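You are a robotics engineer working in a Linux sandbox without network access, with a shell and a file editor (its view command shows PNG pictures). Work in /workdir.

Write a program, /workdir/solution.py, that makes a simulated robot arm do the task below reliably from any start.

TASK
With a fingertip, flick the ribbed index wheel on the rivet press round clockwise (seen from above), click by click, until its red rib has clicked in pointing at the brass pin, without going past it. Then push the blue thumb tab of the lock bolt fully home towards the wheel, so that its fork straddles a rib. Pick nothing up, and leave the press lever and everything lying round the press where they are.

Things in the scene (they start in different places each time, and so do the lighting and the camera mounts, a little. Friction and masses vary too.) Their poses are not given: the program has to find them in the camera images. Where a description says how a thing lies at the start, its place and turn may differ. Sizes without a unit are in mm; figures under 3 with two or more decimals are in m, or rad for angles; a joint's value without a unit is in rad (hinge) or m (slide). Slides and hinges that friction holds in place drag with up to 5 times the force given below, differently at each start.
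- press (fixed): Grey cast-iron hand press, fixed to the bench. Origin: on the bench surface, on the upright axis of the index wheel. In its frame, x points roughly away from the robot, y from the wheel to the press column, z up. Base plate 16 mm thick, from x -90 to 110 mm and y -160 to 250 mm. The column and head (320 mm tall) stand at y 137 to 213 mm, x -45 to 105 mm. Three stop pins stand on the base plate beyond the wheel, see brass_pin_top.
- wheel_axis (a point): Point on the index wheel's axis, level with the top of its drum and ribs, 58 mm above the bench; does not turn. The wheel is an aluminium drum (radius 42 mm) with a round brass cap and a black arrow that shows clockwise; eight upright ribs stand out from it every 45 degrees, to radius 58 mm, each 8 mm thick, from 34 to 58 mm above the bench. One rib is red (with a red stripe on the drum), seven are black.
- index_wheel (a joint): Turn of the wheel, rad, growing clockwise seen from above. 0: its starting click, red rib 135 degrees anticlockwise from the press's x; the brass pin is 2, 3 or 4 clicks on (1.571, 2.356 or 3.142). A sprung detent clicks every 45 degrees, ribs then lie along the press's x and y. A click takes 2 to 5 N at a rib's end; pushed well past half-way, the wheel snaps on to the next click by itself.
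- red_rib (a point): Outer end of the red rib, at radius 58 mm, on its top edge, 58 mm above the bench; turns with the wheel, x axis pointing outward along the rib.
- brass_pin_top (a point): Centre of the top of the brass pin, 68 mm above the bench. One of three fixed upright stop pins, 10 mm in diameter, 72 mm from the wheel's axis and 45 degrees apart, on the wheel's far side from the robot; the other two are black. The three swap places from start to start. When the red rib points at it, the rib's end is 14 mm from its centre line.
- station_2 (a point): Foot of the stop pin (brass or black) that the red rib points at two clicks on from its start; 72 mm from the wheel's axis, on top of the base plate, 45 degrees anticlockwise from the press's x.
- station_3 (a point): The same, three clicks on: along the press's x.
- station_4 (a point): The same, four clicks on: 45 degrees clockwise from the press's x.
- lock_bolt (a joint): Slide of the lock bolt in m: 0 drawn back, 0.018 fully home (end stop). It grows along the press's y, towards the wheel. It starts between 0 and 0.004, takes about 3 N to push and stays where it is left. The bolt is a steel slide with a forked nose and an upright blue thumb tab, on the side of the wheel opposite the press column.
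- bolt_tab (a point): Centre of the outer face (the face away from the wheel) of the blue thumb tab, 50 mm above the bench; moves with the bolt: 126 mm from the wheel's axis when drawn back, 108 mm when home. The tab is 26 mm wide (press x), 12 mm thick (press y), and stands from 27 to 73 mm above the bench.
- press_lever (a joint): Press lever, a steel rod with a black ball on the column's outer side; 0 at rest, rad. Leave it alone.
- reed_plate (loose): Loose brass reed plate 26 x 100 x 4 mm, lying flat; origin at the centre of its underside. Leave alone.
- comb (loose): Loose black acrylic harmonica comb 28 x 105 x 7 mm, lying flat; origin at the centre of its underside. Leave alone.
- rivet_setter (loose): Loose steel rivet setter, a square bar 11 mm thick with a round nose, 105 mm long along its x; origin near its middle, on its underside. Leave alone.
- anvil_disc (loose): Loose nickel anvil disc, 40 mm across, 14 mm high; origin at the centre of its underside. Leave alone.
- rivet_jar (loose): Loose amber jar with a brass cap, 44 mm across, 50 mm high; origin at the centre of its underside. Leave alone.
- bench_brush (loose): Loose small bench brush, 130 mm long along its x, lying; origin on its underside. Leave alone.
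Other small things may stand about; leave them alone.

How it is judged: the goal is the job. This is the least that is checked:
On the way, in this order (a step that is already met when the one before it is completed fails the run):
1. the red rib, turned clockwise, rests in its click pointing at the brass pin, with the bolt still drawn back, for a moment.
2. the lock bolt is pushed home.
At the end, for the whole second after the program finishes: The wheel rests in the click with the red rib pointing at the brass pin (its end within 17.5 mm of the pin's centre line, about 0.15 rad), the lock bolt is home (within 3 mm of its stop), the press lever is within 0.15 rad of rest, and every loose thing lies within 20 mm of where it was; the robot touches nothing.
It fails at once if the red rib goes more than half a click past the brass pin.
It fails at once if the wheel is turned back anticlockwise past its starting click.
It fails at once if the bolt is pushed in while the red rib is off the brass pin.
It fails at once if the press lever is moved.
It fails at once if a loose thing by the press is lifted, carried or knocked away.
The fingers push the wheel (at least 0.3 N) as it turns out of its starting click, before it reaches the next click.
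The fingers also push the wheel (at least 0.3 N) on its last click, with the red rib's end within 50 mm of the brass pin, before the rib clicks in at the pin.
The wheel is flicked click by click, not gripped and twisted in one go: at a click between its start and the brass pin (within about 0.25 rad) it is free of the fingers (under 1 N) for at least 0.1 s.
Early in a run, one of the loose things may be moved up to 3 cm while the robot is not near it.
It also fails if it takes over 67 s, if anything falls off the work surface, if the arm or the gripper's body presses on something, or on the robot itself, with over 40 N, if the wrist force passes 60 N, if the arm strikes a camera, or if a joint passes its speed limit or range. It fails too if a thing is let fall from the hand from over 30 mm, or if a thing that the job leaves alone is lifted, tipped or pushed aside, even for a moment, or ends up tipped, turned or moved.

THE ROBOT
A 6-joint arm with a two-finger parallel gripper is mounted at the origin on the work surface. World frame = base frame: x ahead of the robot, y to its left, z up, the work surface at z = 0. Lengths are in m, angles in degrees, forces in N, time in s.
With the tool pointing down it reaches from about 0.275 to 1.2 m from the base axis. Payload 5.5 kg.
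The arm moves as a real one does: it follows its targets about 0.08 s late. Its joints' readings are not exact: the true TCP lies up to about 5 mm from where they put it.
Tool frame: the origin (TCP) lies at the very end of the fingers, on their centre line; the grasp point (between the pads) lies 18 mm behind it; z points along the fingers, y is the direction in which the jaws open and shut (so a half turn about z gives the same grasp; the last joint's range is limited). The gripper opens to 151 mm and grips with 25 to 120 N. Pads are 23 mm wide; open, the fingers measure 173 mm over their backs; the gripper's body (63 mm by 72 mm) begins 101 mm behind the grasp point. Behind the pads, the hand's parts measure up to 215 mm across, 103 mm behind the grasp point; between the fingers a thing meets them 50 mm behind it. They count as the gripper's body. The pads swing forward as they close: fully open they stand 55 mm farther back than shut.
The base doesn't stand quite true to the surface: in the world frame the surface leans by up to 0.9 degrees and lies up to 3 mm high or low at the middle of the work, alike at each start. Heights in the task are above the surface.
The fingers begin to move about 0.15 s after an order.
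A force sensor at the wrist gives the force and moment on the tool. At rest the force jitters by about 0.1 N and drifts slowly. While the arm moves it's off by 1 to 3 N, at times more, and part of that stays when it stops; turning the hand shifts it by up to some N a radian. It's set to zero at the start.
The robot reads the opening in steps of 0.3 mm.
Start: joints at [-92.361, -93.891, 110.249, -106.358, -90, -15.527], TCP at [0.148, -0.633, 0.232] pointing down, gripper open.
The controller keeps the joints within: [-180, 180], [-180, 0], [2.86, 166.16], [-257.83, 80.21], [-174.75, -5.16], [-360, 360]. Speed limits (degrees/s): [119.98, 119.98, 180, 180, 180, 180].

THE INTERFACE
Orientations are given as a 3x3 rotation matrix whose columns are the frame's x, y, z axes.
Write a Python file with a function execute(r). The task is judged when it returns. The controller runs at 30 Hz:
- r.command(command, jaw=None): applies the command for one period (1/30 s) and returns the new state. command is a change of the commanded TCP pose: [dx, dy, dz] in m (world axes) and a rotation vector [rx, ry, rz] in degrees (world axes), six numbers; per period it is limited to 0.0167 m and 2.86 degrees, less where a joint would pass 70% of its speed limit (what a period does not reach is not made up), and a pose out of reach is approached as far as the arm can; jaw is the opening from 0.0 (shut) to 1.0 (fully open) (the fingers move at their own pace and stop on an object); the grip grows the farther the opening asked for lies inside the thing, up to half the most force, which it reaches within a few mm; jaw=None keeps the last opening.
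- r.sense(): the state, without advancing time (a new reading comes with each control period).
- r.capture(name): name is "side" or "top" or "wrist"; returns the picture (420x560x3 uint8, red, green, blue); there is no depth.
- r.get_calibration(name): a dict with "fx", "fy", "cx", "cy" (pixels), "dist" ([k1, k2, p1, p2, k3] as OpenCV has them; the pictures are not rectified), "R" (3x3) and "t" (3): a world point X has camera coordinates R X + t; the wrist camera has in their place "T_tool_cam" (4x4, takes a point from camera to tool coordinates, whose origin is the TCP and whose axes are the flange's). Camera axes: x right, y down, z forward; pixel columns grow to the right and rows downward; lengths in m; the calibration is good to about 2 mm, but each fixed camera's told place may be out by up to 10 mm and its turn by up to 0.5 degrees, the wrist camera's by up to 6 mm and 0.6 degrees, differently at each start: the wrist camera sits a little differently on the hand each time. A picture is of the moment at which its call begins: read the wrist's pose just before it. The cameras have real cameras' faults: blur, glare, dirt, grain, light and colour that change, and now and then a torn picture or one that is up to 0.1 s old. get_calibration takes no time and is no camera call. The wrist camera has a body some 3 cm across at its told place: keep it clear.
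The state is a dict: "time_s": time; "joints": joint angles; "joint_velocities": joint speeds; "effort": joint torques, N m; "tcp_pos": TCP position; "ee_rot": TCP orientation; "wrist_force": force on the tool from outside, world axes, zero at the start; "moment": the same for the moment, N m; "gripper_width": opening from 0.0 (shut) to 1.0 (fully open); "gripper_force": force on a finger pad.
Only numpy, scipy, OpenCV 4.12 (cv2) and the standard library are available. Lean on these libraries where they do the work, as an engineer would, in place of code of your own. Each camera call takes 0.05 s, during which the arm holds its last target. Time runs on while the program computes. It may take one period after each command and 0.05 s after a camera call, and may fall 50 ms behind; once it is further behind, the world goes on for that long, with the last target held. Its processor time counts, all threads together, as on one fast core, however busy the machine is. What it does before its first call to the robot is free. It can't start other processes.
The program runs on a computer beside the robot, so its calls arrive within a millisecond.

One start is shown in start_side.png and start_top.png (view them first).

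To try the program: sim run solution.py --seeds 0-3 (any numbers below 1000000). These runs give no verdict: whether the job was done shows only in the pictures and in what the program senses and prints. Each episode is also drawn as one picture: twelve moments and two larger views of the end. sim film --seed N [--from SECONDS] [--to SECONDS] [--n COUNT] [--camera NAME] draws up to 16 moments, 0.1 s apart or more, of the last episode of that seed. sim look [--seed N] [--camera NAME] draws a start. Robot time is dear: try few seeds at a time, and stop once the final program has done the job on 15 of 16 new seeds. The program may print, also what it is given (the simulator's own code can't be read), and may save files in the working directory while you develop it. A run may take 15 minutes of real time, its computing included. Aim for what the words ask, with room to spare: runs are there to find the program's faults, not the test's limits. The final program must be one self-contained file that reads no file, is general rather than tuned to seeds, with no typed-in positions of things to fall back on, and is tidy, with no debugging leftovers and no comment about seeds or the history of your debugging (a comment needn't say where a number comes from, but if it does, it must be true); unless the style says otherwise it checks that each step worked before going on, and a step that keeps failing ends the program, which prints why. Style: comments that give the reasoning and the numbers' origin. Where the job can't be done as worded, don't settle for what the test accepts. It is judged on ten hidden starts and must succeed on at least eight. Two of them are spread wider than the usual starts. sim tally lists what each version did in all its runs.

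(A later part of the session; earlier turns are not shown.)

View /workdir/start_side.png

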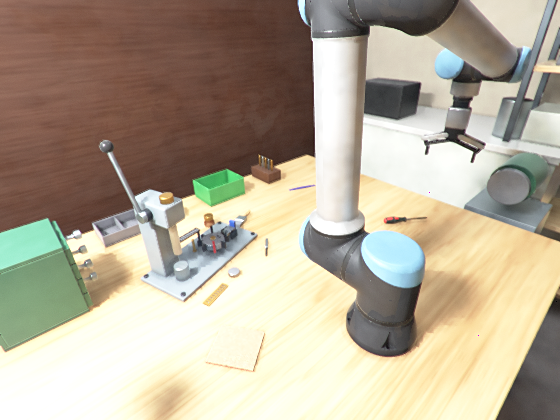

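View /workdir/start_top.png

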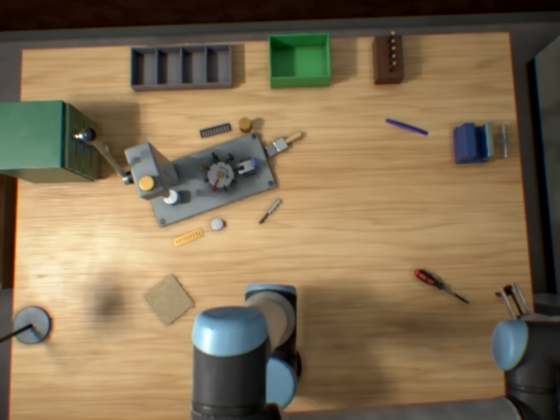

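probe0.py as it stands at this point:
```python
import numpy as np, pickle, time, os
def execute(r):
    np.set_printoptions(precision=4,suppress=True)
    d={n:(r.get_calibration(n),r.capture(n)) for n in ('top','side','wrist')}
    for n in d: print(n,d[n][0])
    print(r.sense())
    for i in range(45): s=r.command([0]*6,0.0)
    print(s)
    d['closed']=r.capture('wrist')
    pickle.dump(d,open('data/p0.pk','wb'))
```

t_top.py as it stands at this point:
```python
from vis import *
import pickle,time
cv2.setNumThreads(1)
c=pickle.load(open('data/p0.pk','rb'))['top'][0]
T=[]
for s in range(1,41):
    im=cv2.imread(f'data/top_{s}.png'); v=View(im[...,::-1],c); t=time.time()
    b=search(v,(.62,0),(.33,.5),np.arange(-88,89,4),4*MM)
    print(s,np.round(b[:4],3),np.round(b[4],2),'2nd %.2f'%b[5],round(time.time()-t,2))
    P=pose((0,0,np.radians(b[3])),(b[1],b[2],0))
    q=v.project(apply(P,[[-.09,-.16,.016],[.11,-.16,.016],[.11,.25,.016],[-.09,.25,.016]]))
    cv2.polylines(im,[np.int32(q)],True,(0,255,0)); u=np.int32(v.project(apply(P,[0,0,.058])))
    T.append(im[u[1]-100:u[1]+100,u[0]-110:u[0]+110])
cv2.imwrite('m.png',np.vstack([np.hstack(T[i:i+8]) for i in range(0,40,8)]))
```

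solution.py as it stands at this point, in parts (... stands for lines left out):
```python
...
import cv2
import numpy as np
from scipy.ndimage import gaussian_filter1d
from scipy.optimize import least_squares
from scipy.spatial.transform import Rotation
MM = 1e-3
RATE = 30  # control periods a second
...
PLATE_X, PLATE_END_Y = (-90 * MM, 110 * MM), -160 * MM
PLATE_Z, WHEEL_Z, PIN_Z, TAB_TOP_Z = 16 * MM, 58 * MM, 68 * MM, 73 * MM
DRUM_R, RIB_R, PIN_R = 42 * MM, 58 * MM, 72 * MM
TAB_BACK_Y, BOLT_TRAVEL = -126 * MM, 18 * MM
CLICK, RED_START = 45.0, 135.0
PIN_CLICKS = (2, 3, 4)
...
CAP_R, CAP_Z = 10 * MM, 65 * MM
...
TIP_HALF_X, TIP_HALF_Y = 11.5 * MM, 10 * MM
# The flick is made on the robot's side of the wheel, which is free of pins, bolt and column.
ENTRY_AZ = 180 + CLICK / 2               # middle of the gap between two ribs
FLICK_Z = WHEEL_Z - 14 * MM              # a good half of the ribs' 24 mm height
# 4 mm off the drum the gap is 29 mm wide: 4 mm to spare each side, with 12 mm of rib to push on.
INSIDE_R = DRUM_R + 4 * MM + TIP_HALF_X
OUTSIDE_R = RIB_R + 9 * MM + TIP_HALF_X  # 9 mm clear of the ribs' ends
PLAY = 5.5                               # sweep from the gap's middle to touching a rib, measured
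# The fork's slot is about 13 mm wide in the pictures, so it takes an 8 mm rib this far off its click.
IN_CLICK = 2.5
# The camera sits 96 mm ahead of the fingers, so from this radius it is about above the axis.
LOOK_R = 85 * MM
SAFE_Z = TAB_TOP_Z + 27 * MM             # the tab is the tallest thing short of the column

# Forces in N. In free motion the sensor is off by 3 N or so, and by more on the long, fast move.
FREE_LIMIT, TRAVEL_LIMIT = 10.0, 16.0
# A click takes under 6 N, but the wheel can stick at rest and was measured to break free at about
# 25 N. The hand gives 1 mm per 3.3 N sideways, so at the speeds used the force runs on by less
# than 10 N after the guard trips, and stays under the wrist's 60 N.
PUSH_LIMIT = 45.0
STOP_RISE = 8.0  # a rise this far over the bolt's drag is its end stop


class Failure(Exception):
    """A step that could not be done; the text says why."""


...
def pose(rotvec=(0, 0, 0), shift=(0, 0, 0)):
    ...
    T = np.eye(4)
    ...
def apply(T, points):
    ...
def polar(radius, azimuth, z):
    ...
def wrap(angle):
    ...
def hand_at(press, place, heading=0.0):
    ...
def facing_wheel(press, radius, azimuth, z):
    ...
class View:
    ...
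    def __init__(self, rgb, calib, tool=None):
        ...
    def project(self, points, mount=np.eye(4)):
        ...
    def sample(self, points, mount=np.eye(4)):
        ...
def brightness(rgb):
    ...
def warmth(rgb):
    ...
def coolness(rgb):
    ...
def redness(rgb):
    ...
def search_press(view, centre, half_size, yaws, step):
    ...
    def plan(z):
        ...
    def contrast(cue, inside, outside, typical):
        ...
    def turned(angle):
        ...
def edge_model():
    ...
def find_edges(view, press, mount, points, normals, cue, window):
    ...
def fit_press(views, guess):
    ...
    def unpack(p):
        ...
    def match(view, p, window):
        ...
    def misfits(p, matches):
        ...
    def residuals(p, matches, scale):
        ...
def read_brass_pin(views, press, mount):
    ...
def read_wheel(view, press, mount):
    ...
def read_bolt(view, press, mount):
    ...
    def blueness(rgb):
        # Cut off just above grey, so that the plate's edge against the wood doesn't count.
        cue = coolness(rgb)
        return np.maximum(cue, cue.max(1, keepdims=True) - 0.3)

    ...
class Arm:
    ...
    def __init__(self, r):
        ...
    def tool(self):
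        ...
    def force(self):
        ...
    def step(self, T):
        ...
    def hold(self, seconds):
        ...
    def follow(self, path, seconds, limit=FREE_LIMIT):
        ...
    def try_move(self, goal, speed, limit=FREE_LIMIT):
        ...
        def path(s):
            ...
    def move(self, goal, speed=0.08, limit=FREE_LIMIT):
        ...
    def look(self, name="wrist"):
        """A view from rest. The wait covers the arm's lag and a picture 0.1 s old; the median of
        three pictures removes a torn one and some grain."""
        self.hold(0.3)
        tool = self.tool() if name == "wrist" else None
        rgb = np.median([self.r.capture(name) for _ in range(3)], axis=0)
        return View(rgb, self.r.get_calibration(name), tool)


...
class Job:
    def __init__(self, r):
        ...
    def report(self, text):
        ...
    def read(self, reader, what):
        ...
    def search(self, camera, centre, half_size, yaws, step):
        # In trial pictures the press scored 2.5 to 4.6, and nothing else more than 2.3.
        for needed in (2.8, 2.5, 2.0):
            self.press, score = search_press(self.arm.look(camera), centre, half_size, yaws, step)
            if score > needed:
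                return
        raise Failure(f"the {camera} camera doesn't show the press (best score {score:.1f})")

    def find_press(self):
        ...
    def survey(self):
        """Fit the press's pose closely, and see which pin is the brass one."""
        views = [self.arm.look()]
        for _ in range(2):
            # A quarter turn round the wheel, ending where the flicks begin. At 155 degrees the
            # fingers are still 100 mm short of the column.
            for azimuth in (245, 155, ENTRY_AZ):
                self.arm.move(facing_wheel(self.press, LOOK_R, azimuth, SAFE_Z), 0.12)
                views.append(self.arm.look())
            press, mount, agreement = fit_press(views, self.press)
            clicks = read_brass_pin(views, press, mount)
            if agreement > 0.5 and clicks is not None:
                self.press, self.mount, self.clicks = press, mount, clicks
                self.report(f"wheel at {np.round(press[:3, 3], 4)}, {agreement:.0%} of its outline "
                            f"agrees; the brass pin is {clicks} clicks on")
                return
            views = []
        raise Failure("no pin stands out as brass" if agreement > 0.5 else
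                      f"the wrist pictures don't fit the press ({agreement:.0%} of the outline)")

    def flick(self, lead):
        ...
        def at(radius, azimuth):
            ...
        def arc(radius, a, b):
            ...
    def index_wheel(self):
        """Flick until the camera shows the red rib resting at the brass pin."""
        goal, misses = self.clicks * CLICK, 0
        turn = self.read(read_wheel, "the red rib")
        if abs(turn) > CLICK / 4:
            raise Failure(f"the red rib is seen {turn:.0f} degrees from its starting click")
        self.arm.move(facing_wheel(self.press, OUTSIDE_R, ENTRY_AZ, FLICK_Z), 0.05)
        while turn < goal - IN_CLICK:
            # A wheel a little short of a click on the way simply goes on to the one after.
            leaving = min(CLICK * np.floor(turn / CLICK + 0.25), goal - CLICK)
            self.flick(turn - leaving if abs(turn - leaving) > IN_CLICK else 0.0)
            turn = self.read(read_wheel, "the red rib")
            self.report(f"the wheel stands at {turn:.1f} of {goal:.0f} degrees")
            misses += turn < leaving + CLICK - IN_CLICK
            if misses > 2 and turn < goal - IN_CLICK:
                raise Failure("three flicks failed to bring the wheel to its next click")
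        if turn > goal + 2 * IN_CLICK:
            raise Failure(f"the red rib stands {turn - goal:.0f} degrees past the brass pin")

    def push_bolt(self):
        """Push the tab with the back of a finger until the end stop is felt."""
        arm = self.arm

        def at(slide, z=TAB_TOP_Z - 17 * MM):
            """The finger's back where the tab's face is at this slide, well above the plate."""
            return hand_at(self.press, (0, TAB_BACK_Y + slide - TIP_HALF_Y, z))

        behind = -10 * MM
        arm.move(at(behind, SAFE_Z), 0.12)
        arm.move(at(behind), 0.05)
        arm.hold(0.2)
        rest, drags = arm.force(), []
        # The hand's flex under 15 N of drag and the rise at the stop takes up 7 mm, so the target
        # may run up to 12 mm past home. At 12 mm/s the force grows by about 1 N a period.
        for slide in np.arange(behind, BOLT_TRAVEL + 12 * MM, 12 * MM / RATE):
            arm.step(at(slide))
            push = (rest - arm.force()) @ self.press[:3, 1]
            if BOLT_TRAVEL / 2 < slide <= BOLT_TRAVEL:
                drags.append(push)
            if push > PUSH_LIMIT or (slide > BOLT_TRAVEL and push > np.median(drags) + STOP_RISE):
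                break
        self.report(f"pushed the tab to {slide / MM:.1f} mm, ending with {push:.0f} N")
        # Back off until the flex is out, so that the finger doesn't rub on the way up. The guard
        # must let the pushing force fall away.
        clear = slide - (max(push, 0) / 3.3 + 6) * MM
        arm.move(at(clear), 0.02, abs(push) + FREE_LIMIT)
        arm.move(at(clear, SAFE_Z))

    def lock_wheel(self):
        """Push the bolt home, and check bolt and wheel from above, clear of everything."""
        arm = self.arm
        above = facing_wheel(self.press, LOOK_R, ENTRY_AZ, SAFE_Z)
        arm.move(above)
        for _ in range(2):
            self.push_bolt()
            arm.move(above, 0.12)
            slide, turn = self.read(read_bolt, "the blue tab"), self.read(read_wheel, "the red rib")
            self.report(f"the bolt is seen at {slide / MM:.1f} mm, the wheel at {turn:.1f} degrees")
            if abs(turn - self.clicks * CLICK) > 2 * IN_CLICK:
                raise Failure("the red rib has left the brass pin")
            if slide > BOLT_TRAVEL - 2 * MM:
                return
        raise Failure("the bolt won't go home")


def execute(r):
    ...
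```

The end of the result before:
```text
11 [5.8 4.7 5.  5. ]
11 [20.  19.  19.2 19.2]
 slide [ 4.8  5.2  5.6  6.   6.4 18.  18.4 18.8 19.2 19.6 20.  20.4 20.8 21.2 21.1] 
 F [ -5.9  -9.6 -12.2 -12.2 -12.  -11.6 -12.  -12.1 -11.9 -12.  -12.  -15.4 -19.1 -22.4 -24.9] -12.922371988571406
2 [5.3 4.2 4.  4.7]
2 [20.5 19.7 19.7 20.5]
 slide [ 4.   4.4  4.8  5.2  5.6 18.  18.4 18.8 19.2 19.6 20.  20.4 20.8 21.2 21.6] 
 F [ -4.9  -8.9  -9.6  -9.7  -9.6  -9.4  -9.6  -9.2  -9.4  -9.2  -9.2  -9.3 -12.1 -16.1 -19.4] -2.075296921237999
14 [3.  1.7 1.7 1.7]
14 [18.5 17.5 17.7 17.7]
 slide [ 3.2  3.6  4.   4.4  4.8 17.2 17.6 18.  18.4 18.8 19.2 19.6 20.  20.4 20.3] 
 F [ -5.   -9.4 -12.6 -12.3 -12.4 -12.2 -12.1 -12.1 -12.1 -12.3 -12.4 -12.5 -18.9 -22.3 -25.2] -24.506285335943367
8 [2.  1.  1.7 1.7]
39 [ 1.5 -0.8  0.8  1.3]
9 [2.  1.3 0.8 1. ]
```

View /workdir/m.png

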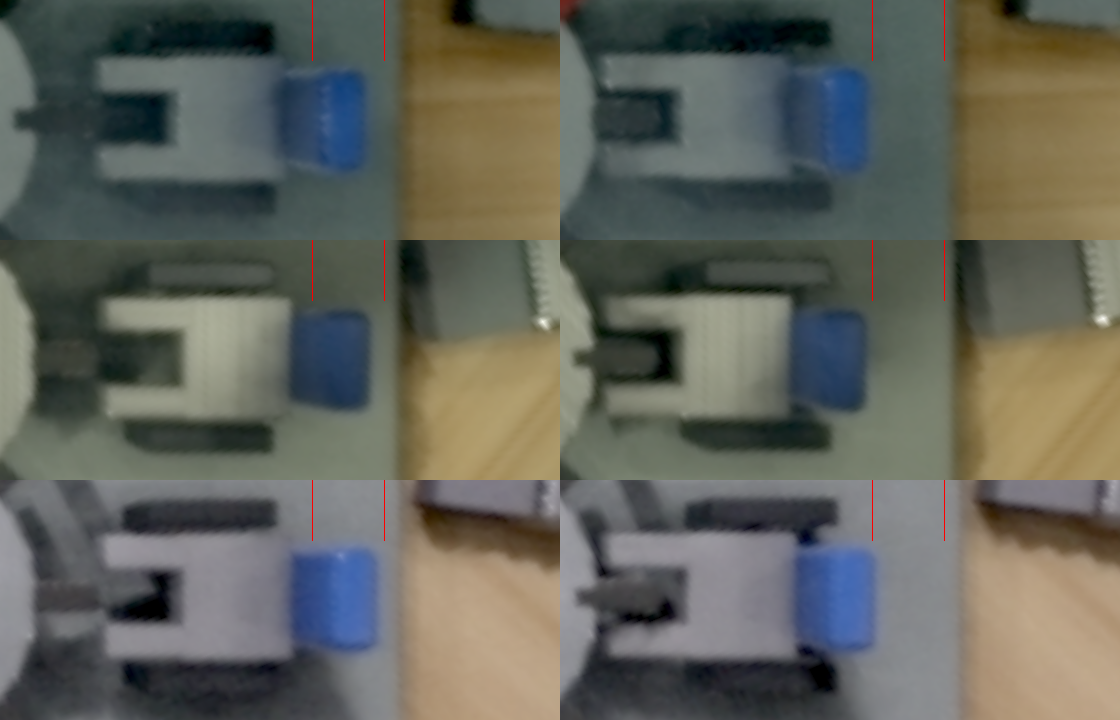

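```bash
cd /workdir; python3 - <<'E'
s=open('solution.py').read()
def rep(a,b):
    global s
    assert s.count(a)==1,a
    s=s.replace(a,b)
rep('''        # Cut off just above grey, so that the plate's edge against the wood doesn't count.
        cue = coolness(rgb)
        return np.maximum(cue, cue.max(1, keepdims=True) - 0.3)
''','''        # A difference, not a ratio, so that a shadow beside the tab doesn't shift its edge.
        blue = rgb[..., 2] - rgb[..., 0]
        return blue / np.maximum(blue.max(1, keepdims=True), 10)
''')
rep('''# A click takes under 6 N, but the wheel can stick at rest and was measured to break free at about
# 25 N. The hand gives 1 mm per 3.3 N sideways, so at the speeds used the force runs on by less
# than 10 N after the guard trips, and stays under the wrist's 60 N.
PUSH_LIMIT = 45.0
STOP_RISE = 8.0  # a rise this far over the bolt's drag is its end stop''','''# A click takes under 6 N, but the wheel can stick at rest, and was measured to take some 30 N to
# break free. The force runs on by about 5 N after the guard trips, short of the wrist's 60 N.
PUSH_LIMIT = 45.0
MOST_DRAG = 15.0  # of the bolt: five times its 3 N
STOP_RISE = 6.0   # a rise this far over the bolt's drag is its end stop''')
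rep('''    def push_bolt(self):
        """Push the tab with the back of a finger until the end stop is felt."""''','''    def push_bolt(self, least_drag):
        """Push the tab with the back of a finger until the end stop is felt."""''')
a=s.index("        # The hand's flex under 15 N"); b=s.index("    def lock_wheel")
s=s[:a]+'''        # The hand was measured to give 1 mm per 9 N. That, its lag and the fit's error add up to
        # about 5 mm, so the target may run 8 mm past home. At 8 mm/s the force at the stop grows
        # by under 3 N a period.
        for slide in np.arange(behind, BOLT_TRAVEL + 8 * MM, 8 * MM / RATE):
            arm.step(at(slide))
            force = rest - arm.force()
            push = force @ self.press[:3, 1]
            if np.linalg.norm(force) > PUSH_LIMIT:
                break
            if BOLT_TRAVEL / 2 < slide <= BOLT_TRAVEL:
                drags.append(push)
            elif slide > BOLT_TRAVEL and push > max(np.median(drags), least_drag) + STOP_RISE:
                break
        self.report(f"pushed the tab to {slide / MM:.1f} mm, ending with {push:.0f} N")
        # Back off first, so that the finger doesn't rub on the way up. The guard must let the
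        # pushing force fall away.
        arm.move(at(slide - 10 * MM), 0.02, np.linalg.norm(force) + FREE_LIMIT)
        arm.move(at(slide - 10 * MM, SAFE_Z))

'''+s[b:]
rep('''        for _ in range(2):
            self.push_bolt()
''','''        # A second push may meet the tab too late to measure its drag, so it assumes the worst.
        for least_drag in (0.0, MOST_DRAG):
            self.push_bolt(least_drag)
''')
rep('''            if slide > BOLT_TRAVEL - 2 * MM:
''','''            if slide > BOLT_TRAVEL - 2 * MM:  # the reading is good to about that
''')
rep('''        tool = self.tool() if name == "wrist" else None
''','''        # At rest the arm stands on its target. Any part of a move that the controller cut short
        # is written off here, so that it can't offset later moves.
        self.target = self.tool()
        tool = self.target if name == "wrist" else None
''')
rep('''        # In trial pictures the press scored 2.5 to 4.6, and nothing else more than 2.3.
''','''        # The press scores 3 to 4.6, or about 2.5 in glare; other things reach about 2. A weak
        # match is looked at again, and the closer looks that follow must bear it out.
''')
open('solution.py','w').write(s)
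E
awk 'length>101{print FILENAME": "FNR": "length}' solution.py
python3 - <<'E'
from solution import *
import pickle
c=pickle.load(open('data/p0.pk','rb'))['top'][0]
print(np.sort([round(float(search_press(View(cv2.imread(f'data/top_{s}.png')[...,::-1],c),(.62,0),(.34,.52),np.arange(-88,89,4),4*MM)[1]),2) for s in range(1,41)]))
E
sim run solution.py --seeds 100-103
```

```text
solution.py: 43: 102
[2.54 2.9  3.18 3.19 3.26 3.35 3.39 3.45 3.49 3.52 3.53 3.54 3.54 3.55
 3.56 3.59 3.6  3.6  3.61 3.63 3.63 3.66 3.68 3.68 3.69 3.69 3.69 3.7
 3.74 3.74 3.78 3.82 3.83 3.9  3.9  3.9  3.91 4.12 4.18 4.31]
seed 100: ran (37.43 s, 0.43 s of it while the program computed)
  peaks (forces smoothed over 0.04 s; joint_speed as a share of its limit): {'wrist_N': 21.73, 'joint_speed': 0.45}
  printed:
      9.5 s  wheel at [ 0.4702  0.0889 -0.0038], 89% of its outline agrees; the brass pin is 3 clicks on
     14.3 s  flicked, with at most 5 N
     16.2 s  the wheel stands at 44.1 of 135 degrees
     19.2 s  flicked, with at most 5 N
     21.2 s  the wheel stands at 88.8 of 135 degrees
     24.2 s  flicked, with at most 5 N
     26.2 s  the wheel stands at 133.7 of 135 degrees
     33.2 s  pushed the tab to 21.5 mm, ending with 20 N
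     36.0 s  the bolt is seen at 19.0 mm, the wheel at 133.9 degrees
     36.0 s  done: the red rib is locked at the brass pin
seed 101: ran (41.83 s, 0.42 s of it while the program computed)
  peaks (forces smoothed over 0.04 s; joint_speed as a share of its limit): {'wrist_N': 27.0, 'joint_speed': 0.42}
  printed:
      9.1 s  wheel at [ 0.6248 -0.1231 -0.0022], 97% of its outline agrees; the brass pin is 4 clicks on
     13.8 s  flicked, with at most 25 N
     15.8 s  the wheel stands at 44.7 of 180 degrees
     18.8 s  flicked, with at most 26 N
     20.8 s  the wheel stands at 89.3 of 180 degrees
     23.7 s  flicked, with at most 7 N
     25.7 s  the wheel stands at 134.3 of 180 degrees
     28.7 s  flicked, with at most 21 N
     30.7 s  the wheel stands at 179.7 of 180 degrees
     37.6 s  pushed the tab to 20.7 mm, ending with 20 N
     40.4 s  the bolt is seen at 19.5 mm, the wheel at 179.7 degrees
     40.4 s  done: the red rib is locked at the brass pin
seed 102: ran (37.26 s, 0.42 s of it while the program computed)
  peaks (forces smoothed over 0.04 s; joint_speed as a share of its limit): {'wrist_N': 23.35, 'joint_speed': 0.45}
  printed:
      9.4 s  wheel at [ 0.4691  0.0602 -0.0063], 100% of its outline agrees; the brass pin is 3 clicks on
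     14.2 s  flicked, with at most 23 N
     16.2 s  the wheel stands at 44.3 of 135 degrees
     19.2 s  flicked, with at most 23 N
     21.2 s  the wheel stands at 89.3 of 135 degrees
     24.2 s  flicked, with at most 19 N
     26.1 s  the wheel stands at 134.6 of 135 degrees
     33.0 s  pushed the tab to 20.4 mm, ending with 16 N
     35.8 s  the bolt is seen at 20.3 mm, the wheel at 134.6 degrees
     35.8 s  done: the red rib is locked at the brass pin
seed 103: ran (31.6 s, 0.45 s of it while the program computed)
  peaks (forces smoothed over 0.04 s; joint_speed as a share of its limit): {'wrist_N': 27.63, 'joint_speed': 0.43}
  printed:
      8.8 s  wheel at [ 0.4869 -0.1694 -0.002 ], 97% of its outline agrees; the brass pin is 2 clicks on
     13.6 s  flicked, with at most 31 N
     15.5 s  the wheel stands at 44.9 of 90 degrees
     18.6 s  flicked, with at most 5 N
     20.5 s  the wheel stands at 89.2 of 90 degrees
     27.3 s  pushed the tab to 19.9 mm, ending with 11 N
     30.1 s  the bolt is seen at 20.0 mm, the wheel at 89.1 degrees
     30.1 s  done: the red rib is locked at the brass pin
seed 100 drawn, picture: /workdir/pics/film_20_100.png
seed 101 drawn, picture: /workdir/pics/film_20_101.png
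seed 102 drawn, picture: /workdir/pics/film_20_102.png
seed 103 drawn, picture: /workdir/pics/film_20_103.png
4 run
```

```bash
cd /workdir; python3 - <<'E'
s=open('solution.py').read()
def rep(a,b):
    global s
    assert s.count(a)==1,a
    s=s.replace(a,b)
rep("goal, misses = self.clicks * CLICK, 0","goal, tolerance, misses = self.clicks * CLICK, IN_CLICK, 0")
rep("        while turn < goal - IN_CLICK:","        while turn < goal - tolerance:")
rep('''            self.flick(turn - leaving if abs(turn - leaving) > IN_CLICK else 0.0)
''','''            lead = turn - leaving
            self.flick(lead if abs(lead) > IN_CLICK else 0.0)
            if lead > CLICK / 2:
                tolerance = 2 * IN_CLICK  # once pushed all the way, a little lack is a misreading
''')
rep("misses > 2 and turn < goal - IN_CLICK","misses > 2 and turn < goal - tolerance")
rep("# The fork's slot is about 13 mm wide in the pictures, so it takes an 8 mm rib this far off its click.","# The fork's slot is about 13 mm wide in pictures, so it takes an 8 mm rib this far off its click.")
rep("The press scores 3 to 4.6, or about 2.5 in glare;","The press scores about 3 to 4.6, or 2.5 in glare;")
open('solution.py','w').write(s)
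E
cat solution.py > dev.py; cat >> dev.py <<'E'

_rw,_rb=read_wheel,read_bolt; N=[0]
def read_wheel(*a):
    t=_rw(*a); return t-3 if t>80 else t
def read_bolt(*a):
    N[0]+=1; return _rb(*a)-(6*MM if N[0]==1 else 0)
E
sim run dev.py --seeds 103; sim run solution.py --seeds 200-207 > r1.txt; grep -E "ran|stopped|peaks|wheel at \[|most|pushed|seen|giving|didn" r1.txt | sed 's/  peaks.*limit)://' | awk '/flicked/{printf "%s N ", $(NF-1);next}{print}'
```

```text
seed 103: ran (46.58 s, 0.45 s of it while the program computed)
  peaks (forces smoothed over 0.04 s; joint_speed as a share of its limit): {'wrist_N': 29.3, 'joint_speed': 0.49}
  printed:
      8.8 s  wheel at [ 0.4869 -0.1694 -0.002 ], 97% of its outline agrees; the brass pin is 2 clicks on
     13.6 s  flicked, with at most 31 N
     15.5 s  the wheel stands at 44.9 of 90 degrees
     18.6 s  flicked, with at most 5 N
     20.5 s  the wheel stands at 86.2 of 90 degrees
     24.4 s  flicked, with at most 1 N
     26.4 s  the wheel stands at 86.3 of 90 degrees
     33.2 s  pushed the tab to 19.9 mm, ending with 12 N
     36.0 s  the bolt is seen at 14.0 mm, the wheel at 86.1 degrees
     42.4 s  pushed the tab to 21.2 mm, ending with 22 N
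     45.1 s  the bolt is seen at 20.0 mm, the wheel at 86.1 degrees
     45.1 s  done: the red rib is locked at the brass pin
seed 103 drawn, picture: /workdir/pics/film_21_103.png
1 run
seed 200: ran (37.27 s, 0.43 s of it while the program computed)
 {'wrist_N': 24.75, 'joint_speed': 0.44}
      9.4 s  wheel at [ 0.479   0.0573 -0.0056], 100% of its outline agrees; the brass pin is 3 clicks on
23 N 6 N 19 N      33.0 s  pushed the tab to 20.4 mm, ending with 20 N
     35.8 s  the bolt is seen at 19.0 mm, the wheel at 135.4 degrees
seed 201: ran (32.42 s, 0.43 s of it while the program computed)
 {'wrist_N': 22.62, 'joint_speed': 0.44}
      9.4 s  wheel at [ 0.53    0.0375 -0.0052], 100% of its outline agrees; the brass pin is 2 clicks on
26 N 7 N      28.2 s  pushed the tab to 21.2 mm, ending with 19 N
     31.0 s  the bolt is seen at 19.5 mm, the wheel at 89.1 degrees
seed 202: ran (37.13 s, 0.43 s of it while the program computed)
 {'wrist_N': 21.78, 'joint_speed': 0.43}
      9.3 s  wheel at [ 0.5347  0.011  -0.0046], 98% of its outline agrees; the brass pin is 3 clicks on
26 N 6 N 21 N      32.9 s  pushed the tab to 20.1 mm, ending with 14 N
     35.7 s  the bolt is seen at 19.5 mm, the wheel at 134.2 degrees
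seed 203: ran (42.43 s, 0.41 s of it while the program computed)
 {'wrist_N': 22.0, 'joint_speed': 0.42}
      9.6 s  wheel at [ 0.6238 -0.0017 -0.0065], 97% of its outline agrees; the brass pin is 4 clicks on
24 N 7 N 21 N 6 N      38.2 s  pushed the tab to 20.7 mm, ending with 15 N
     41.0 s  the bolt is seen at 20.3 mm, the wheel at 179.9 degrees
seed 204: ran (32.82 s, 0.43 s of it while the program computed)
 {'wrist_N': 27.11, 'joint_speed': 0.49}
      9.8 s  wheel at [ 0.4829  0.1725 -0.0059], 94% of its outline agrees; the brass pin is 2 clicks on
33 N 27 N      28.6 s  pushed the tab to 21.2 mm, ending with 17 N
     31.4 s  the bolt is seen at 19.8 mm, the wheel at 89.5 degrees
seed 205: ran (31.75 s, 0.43 s of it while the program computed)
 {'wrist_N': 23.42, 'joint_speed': 0.43}
      8.9 s  wheel at [ 0.5383 -0.1261 -0.0029], 100% of its outline agrees; the brass pin is 2 clicks on
5 N 4 N      27.5 s  pushed the tab to 20.9 mm, ending with 19 N
     30.3 s  the bolt is seen at 19.3 mm, the wheel at 89.2 degrees
seed 206: ran (32.13 s, 0.45 s of it while the program computed)
 {'wrist_N': 25.89, 'joint_speed': 0.42}
      9.2 s  wheel at [ 0.5765 -0.0354 -0.0053], 100% of its outline agrees; the brass pin is 2 clicks on
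26 N 26 N      27.9 s  pushed the tab to 20.4 mm, ending with 19 N
     30.7 s  the bolt is seen at 19.3 mm, the wheel at 89.2 degrees
seed 207: ran (32.11 s, 0.42 s of it while the program computed)
 {'wrist_N': 22.15, 'joint_speed': 0.45}
      9.2 s  wheel at [ 0.4769  0.0181 -0.0048], 100% of its outline agrees; the brass pin is 2 clicks on
25 N 11 N      27.9 s  pushed the tab to 20.7 mm, ending with 18 N
     30.7 s  the bolt is seen at 18.5 mm, the wheel at 89.1 degrees
```

```bash
cd /workdir; sim run solution.py --seeds 208-215 > r2.txt; grep -E "ran|stopped|peaks|wheel at \[|most|pushed|seen|giving|didn" r2.txt | sed 's/  peaks.*limit)://' | awk '/flicked/{printf "%s N ", $(NF-1);next}{print}'; grep -c done: r1.txt r2.txt; sim tally | tail -4
python3 -c "
import cv2,numpy as np,re
F=re.findall(r'picture: (\S+)',open('r1.txt').read()+open('r2.txt').read())
I=[cv2.resize(cv2.imread(f)[690:930,130:470],None,fx=1.4,fy=1.4,interpolation=cv2.INTER_CUBIC) for f in F]
cv2.imwrite('m.png',np.vstack([np.hstack(I[i:i+4]) for i in range(0,16,4)]))"
```

View /workdir/m.png

```text
seed 208: ran (42.35 s, 0.43 s of it while the program computed)
 {'wrist_N': 27.8, 'joint_speed': 0.43}
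      9.6 s  wheel at [ 0.5162  0.0871 -0.0016], 91% of its outline agrees; the brass pin is 4 clicks on
8 N 7 N 7 N 8 N      38.1 s  pushed the tab to 20.4 mm, ending with 20 N
     40.9 s  the bolt is seen at 18.3 mm, the wheel at 179.9 degrees
seed 209: ran (32.11 s, 0.42 s of it while the program computed)
 {'wrist_N': 22.92, 'joint_speed': 0.43}
      9.2 s  wheel at [ 0.5363 -0.0361 -0.0027], 92% of its outline agrees; the brass pin is 2 clicks on
12 N 27 N      27.9 s  pushed the tab to 20.9 mm, ending with 14 N
     30.7 s  the bolt is seen at 18.8 mm, the wheel at 89.4 degrees
seed 210: ran (42.07 s, 0.38 s of it while the program computed)
 {'wrist_N': 27.44, 'joint_speed': 0.45}
      9.3 s  wheel at [ 0.4736  0.0662 -0.0034], 98% of its outline agrees; the brass pin is 4 clicks on
32 N 5 N 5 N 5 N      37.8 s  pushed the tab to 20.7 mm, ending with 19 N
     40.6 s  the bolt is seen at 19.3 mm, the wheel at 180.0 degrees
seed 211: ran (32.42 s, 0.43 s of it while the program computed)
 {'wrist_N': 29.36, 'joint_speed': 0.4}
      9.7 s  wheel at [ 0.5414 -0.073  -0.0033], 94% of its outline agrees; the brass pin is 2 clicks on
35 N 29 N      28.1 s  pushed the tab to 19.6 mm, ending with 20 N
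     31.0 s  the bolt is seen at 19.0 mm, the wheel at 90.1 degrees
seed 212: ran (37.33 s, 0.43 s of it while the program computed)
 {'wrist_N': 26.79, 'joint_speed': 0.4}
      9.6 s  wheel at [ 0.6258 -0.0565 -0.0031], 94% of its outline agrees; the brass pin is 3 clicks on
28 N 7 N 23 N      33.1 s  pushed the tab to 19.3 mm, ending with 16 N
     35.9 s  the bolt is seen at 19.3 mm, the wheel at 134.7 degrees
seed 213: ran (42.67 s, 0.42 s of it while the program computed)
 {'wrist_N': 21.61, 'joint_speed': 0.42}
      9.9 s  wheel at [ 0.6103  0.1053 -0.0038], 100% of its outline agrees; the brass pin is 4 clicks on
4 N 5 N 5 N 7 N      38.4 s  pushed the tab to 20.7 mm, ending with 18 N
     41.2 s  the bolt is seen at 19.0 mm, the wheel at 179.6 degrees
seed 214: ran (32.82 s, 0.41 s of it while the program computed)
 {'wrist_N': 36.52, 'joint_speed': 0.4}
     10.1 s  wheel at [ 0.5415  0.0427 -0.0049], 97% of its outline agrees; the brass pin is 2 clicks on
41 N 10 N      28.6 s  pushed the tab to 19.1 mm, ending with 16 N
     31.4 s  the bolt is seen at 19.3 mm, the wheel at 90.1 degrees
seed 215: ran (41.56 s, 0.41 s of it while the program computed)
 {'wrist_N': 32.61, 'joint_speed': 0.42}
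      8.9 s  wheel at [ 0.5103 -0.2625 -0.0037], 100% of its outline agrees; the brass pin is 4 clicks on
33 N 8 N 7 N 8 N      37.3 s  pushed the tab to 19.3 mm, ending with 13 N
     40.1 s  the bolt is seen at 19.3 mm, the wheel at 179.8 degrees
r1.txt:8
r2.txt:8
version 8, dev.py: 3 runs, on seeds 2,11,14; peak wrist force 34 N, highest fall 0 mm, largest shift of a thing to be left alone 0 mm
version 9, solution.py: 4 runs, on seeds 100-103; peak wrist force 28 N, highest fall 0 mm, largest shift of a thing to be left alone 0 mm
version 10, dev.py: 1 runs, on seeds 103; peak wrist force 29 N, highest fall 0 mm, largest shift of a thing to be left alone 0 mm
version 11, solution.py as it stands: 16 runs, on seeds 200-215; peak wrist force 36 N, highest fall 0 mm, largest shift of a thing to be left alone 0 mm
```

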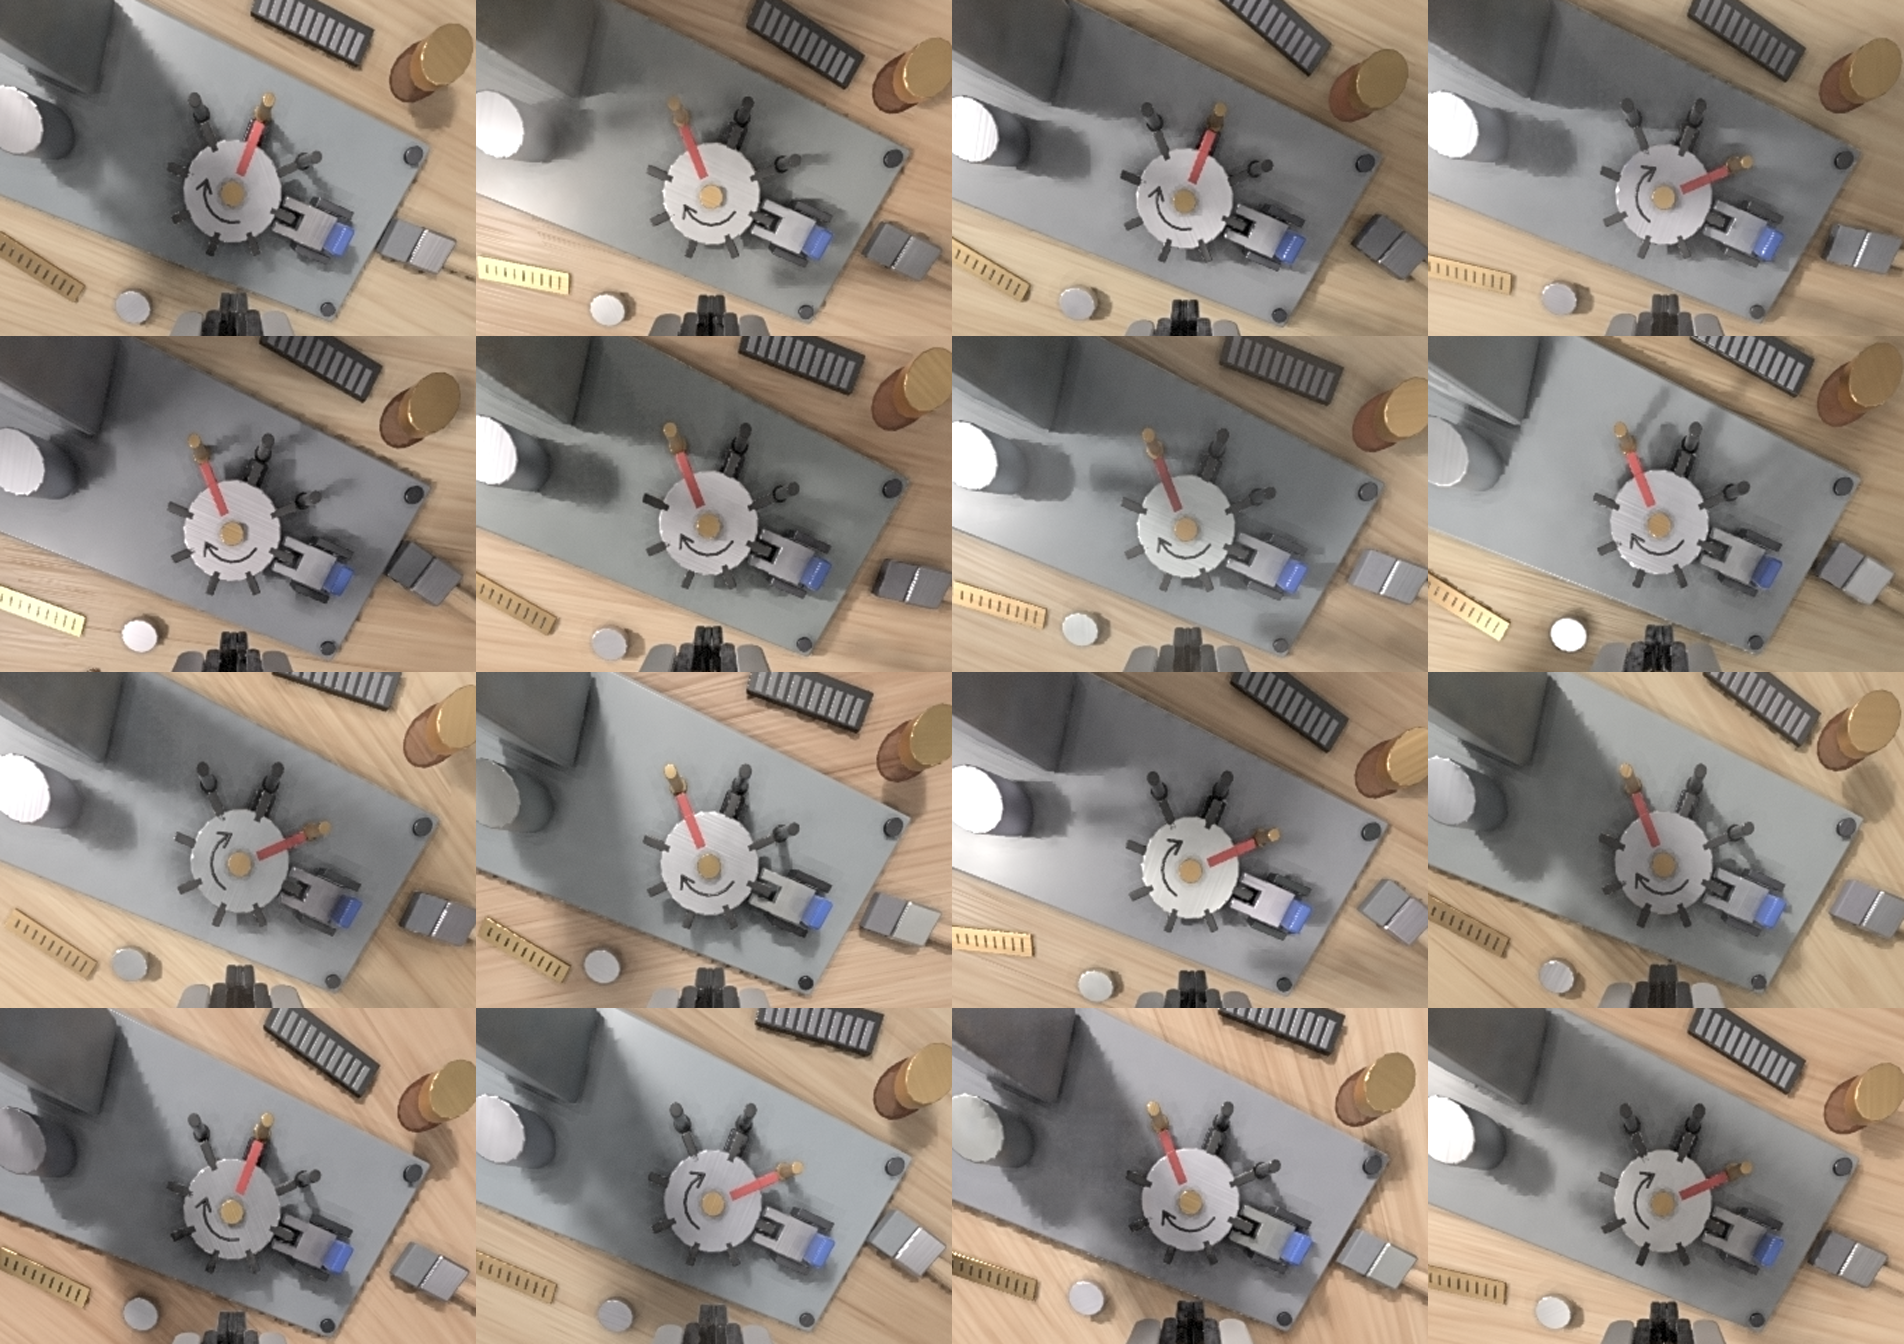

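```bash
cd /workdir; mkdir -p dev; mv probe*.py hook_*.py t_*.py vis.py fit.py arm.py plot.py dev.py r1.txt r2.txt m.png data dev/; grep -nE "pickle|open\(|seed|debug" solution.py; sed -n '/^class Job/,$p' solution.py; sim tally | tail -1
```

```text
class Job:
    def __init__(self, r):
        self.arm = Arm(r)
        self.press = None       # the press's pose in the world
        self.mount = np.eye(4)  # correction to the wrist camera's place
        self.clicks = None      # from the start to the brass pin

    def report(self, text):
        print(f"{self.arm.state['time_s']:5.1f} s  {text}")

    def read(self, reader, what):
        """Take a reading from the wrist camera, looking again if the picture was of no use."""
        for _ in range(3):
            value = reader(self.arm.look(), self.press, self.mount)
            if value is not None:
                return value
        raise Failure(f"the wrist camera can't make out {what}")

    def search(self, camera, centre, half_size, yaws, step):
        # The press scores about 3 to 4.6, or 2.5 in glare; other things reach about 2. A weak
        # match is looked at again, and the closer looks that follow must bear it out.
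        for needed in (2.8, 2.5, 2.0):
            self.press, score = search_press(self.arm.look(camera), centre, half_size, yaws, step)
            if score > needed:
                return
        raise Failure(f"the {camera} camera doesn't show the press (best score {score:.1f})")

    def find_press(self):
        """Find the press to about 2 mm and 1 degree, bringing the hand over it."""
        # All of the bench in front of the robot, and every yaw with x away from the robot.
        self.search("top", (0.62, 0), (0.34, 0.52), np.arange(-88, 89, 4), 4 * MM)
        # That may be 25 mm out, so the first look is from high up and on the side of the bolt.
        # The hand comes from that side too and never passes the column.
        self.arm.move(facing_wheel(self.press, LOOK_R, 215, 0.17), 0.25, TRAVEL_LIMIT)
        yaw = np.degrees(np.arctan2(self.press[1, 0], self.press[0, 0]))
        self.search("wrist", self.press[:2, 3], (0.06, 0.06), yaw + np.arange(-12, 13, 2), 2 * MM)

    def survey(self):
        """Fit the press's pose closely, and see which pin is the brass one."""
        views = [self.arm.look()]
        for _ in range(2):
            # A quarter turn round the wheel, ending where the flicks begin. At 155 degrees the
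            # fingers are still 100 mm short of the column.
            for azimuth in (245, 155, ENTRY_AZ):
                self.arm.move(facing_wheel(self.press, LOOK_R, azimuth, SAFE_Z), 0.12)
                views.append(self.arm.look())
            press, mount, agreement = fit_press(views, self.press)
            clicks = read_brass_pin(views, press, mount)
            if agreement > 0.5 and clicks is not None:
                self.press, self.mount, self.clicks = press, mount, clicks
                self.report(f"wheel at {np.round(press[:3, 3], 4)}, {agreement:.0%} of its outline "
                            f"agrees; the brass pin is {clicks} clicks on")
                return
            views = []
        raise Failure("no pin stands out as brass" if agreement > 0.5 else
                      f"the wrist pictures don't fit the press ({agreement:.0%} of the outline)")

    def flick(self, lead):
        """Reach in between two ribs, sweep to the next click, draw out and go back.

        `lead` is how far the wheel already stands past the click it is leaving. Past half-way the
        detent snaps the wheel ahead of the finger. The sweep ends in the middle of where the gap
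        lies at the next click, so the rib behind would meet the finger before the wheel could
        run on, even when it breaks free with a jerk.
        """
        arm, start, end = self.arm, ENTRY_AZ - lead, ENTRY_AZ - CLICK
        if lead > CLICK / 2:
            end -= PLAY  # the detent has left it short, so the finger takes it all the way

        def at(radius, azimuth):
            return facing_wheel(self.press, radius, azimuth, FLICK_Z)

        def arc(radius, a, b):
            return lambda s: at(radius, a + s * (b - a))

        if lead:
            arm.move(at(OUTSIDE_R, start))
        if not arm.try_move(at(INSIDE_R, start), 0.02):
            self.report("the fingertips didn't get in between the ribs")
        elif arm.follow(arc(INSIDE_R, start, end), 1.8, PUSH_LIMIT):
            self.report(f"flicked, with at most {arm.peak:.0f} N")
            arm.hold(0.15)  # the arm's lag
            arm.move(at(OUTSIDE_R, end), 0.04)
            if not arm.follow(arc(OUTSIDE_R, end, ENTRY_AZ), 1.0):
                raise Failure("the hand met something on its way back round the wheel")
            return
        else:
            self.report(f"the wheel didn't give at {PUSH_LIMIT:.0f} N")
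            arm.move(at(OUTSIDE_R, start), 0.02)
        arm.move(at(OUTSIDE_R, ENTRY_AZ))

    def index_wheel(self):
        """Flick until the camera shows the red rib resting at the brass pin."""
        goal, tolerance, misses = self.clicks * CLICK, IN_CLICK, 0
        turn = self.read(read_wheel, "the red rib")
        if abs(turn) > CLICK / 4:
            raise Failure(f"the red rib is seen {turn:.0f} degrees from its starting click")
        self.arm.move(facing_wheel(self.press, OUTSIDE_R, ENTRY_AZ, FLICK_Z), 0.05)
        while turn < goal - tolerance:
            # A wheel a little short of a click on the way simply goes on to the one after.
            leaving = min(CLICK * np.floor(turn / CLICK + 0.25), goal - CLICK)
            lead = turn - leaving
            self.flick(lead if abs(lead) > IN_CLICK else 0.0)
            if lead > CLICK / 2:
                tolerance = 2 * IN_CLICK  # once pushed all the way, a little lack is a misreading
            turn = self.read(read_wheel, "the red rib")
            self.report(f"the wheel stands at {turn:.1f} of {goal:.0f} degrees")
            misses += turn < leaving + CLICK - IN_CLICK
            if misses > 2 and turn < goal - tolerance:
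                raise Failure("three flicks failed to bring the wheel to its next click")
        if turn > goal + 2 * IN_CLICK:
            raise Failure(f"the red rib stands {turn - goal:.0f} degrees past the brass pin")

    def push_bolt(self, least_drag):
        """Push the tab with the back of a finger until the end stop is felt."""
        arm = self.arm

        def at(slide, z=TAB_TOP_Z - 17 * MM):
            """The finger's back where the tab's face is at this slide, well above the plate."""
            return hand_at(self.press, (0, TAB_BACK_Y + slide - TIP_HALF_Y, z))

        behind = -10 * MM
        arm.move(at(behind, SAFE_Z), 0.12)
        arm.move(at(behind), 0.05)
        arm.hold(0.2)
        rest, drags = arm.force(), []
        # The hand was measured to give 1 mm per 9 N. That, its lag and the fit's error add up to
        # about 5 mm, so the target may run 8 mm past home. At 8 mm/s the force at the stop grows
        # by under 3 N a period.
        for slide in np.arange(behind, BOLT_TRAVEL + 8 * MM, 8 * MM / RATE):
            arm.step(at(slide))
            force = rest - arm.force()
            push = force @ self.press[:3, 1]
            if np.linalg.norm(force) > PUSH_LIMIT:
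                break
            if BOLT_TRAVEL / 2 < slide <= BOLT_TRAVEL:
                drags.append(push)
            elif slide > BOLT_TRAVEL and push > max(np.median(drags), least_drag) + STOP_RISE:
                break
        self.report(f"pushed the tab to {slide / MM:.1f} mm, ending with {push:.0f} N")
        # Back off first, so that the finger doesn't rub on the way up. The guard must let the
        # pushing force fall away.
        arm.move(at(slide - 10 * MM), 0.02, np.linalg.norm(force) + FREE_LIMIT)
        arm.move(at(slide - 10 * MM, SAFE_Z))

    def lock_wheel(self):
        """Push the bolt home, and check bolt and wheel from above, clear of everything."""
        arm = self.arm
        above = facing_wheel(self.press, LOOK_R, ENTRY_AZ, SAFE_Z)
        arm.move(above)
        # A second push may meet the tab too late to measure its drag, so it assumes the worst.
        for least_drag in (0.0, MOST_DRAG):
            self.push_bolt(least_drag)
            arm.move(above, 0.12)
            slide, turn = self.read(read_bolt, "the blue tab"), self.read(read_wheel, "the red rib")
            self.report(f"the bolt is seen at {slide / MM:.1f} mm, the wheel at {turn:.1f} degrees")
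            if abs(turn - self.clicks * CLICK) > 2 * IN_CLICK:
                raise Failure("the red rib has left the brass pin")
            if slide > BOLT_TRAVEL - 2 * MM:  # the reading is good to about that
                return
        raise Failure("the bolt won't go home")


def execute(r):
    cv2.setNumThreads(1)  # all threads' time is counted, so more of them gain nothing
    job = Job(r)
    try:
        job.find_press()
        job.survey()
        job.index_wheel()
        job.lock_wheel()
        job.report("done: the red rib is locked at the brass pin")
    except Failure as failure:
        job.report(f"giving up: {failure}")
version 11, solution.py as it stands: 16 runs, on seeds 200-215; peak wrist force 36 N, highest fall 0 mm, largest shift of a thing to be left alone 0 mm
```

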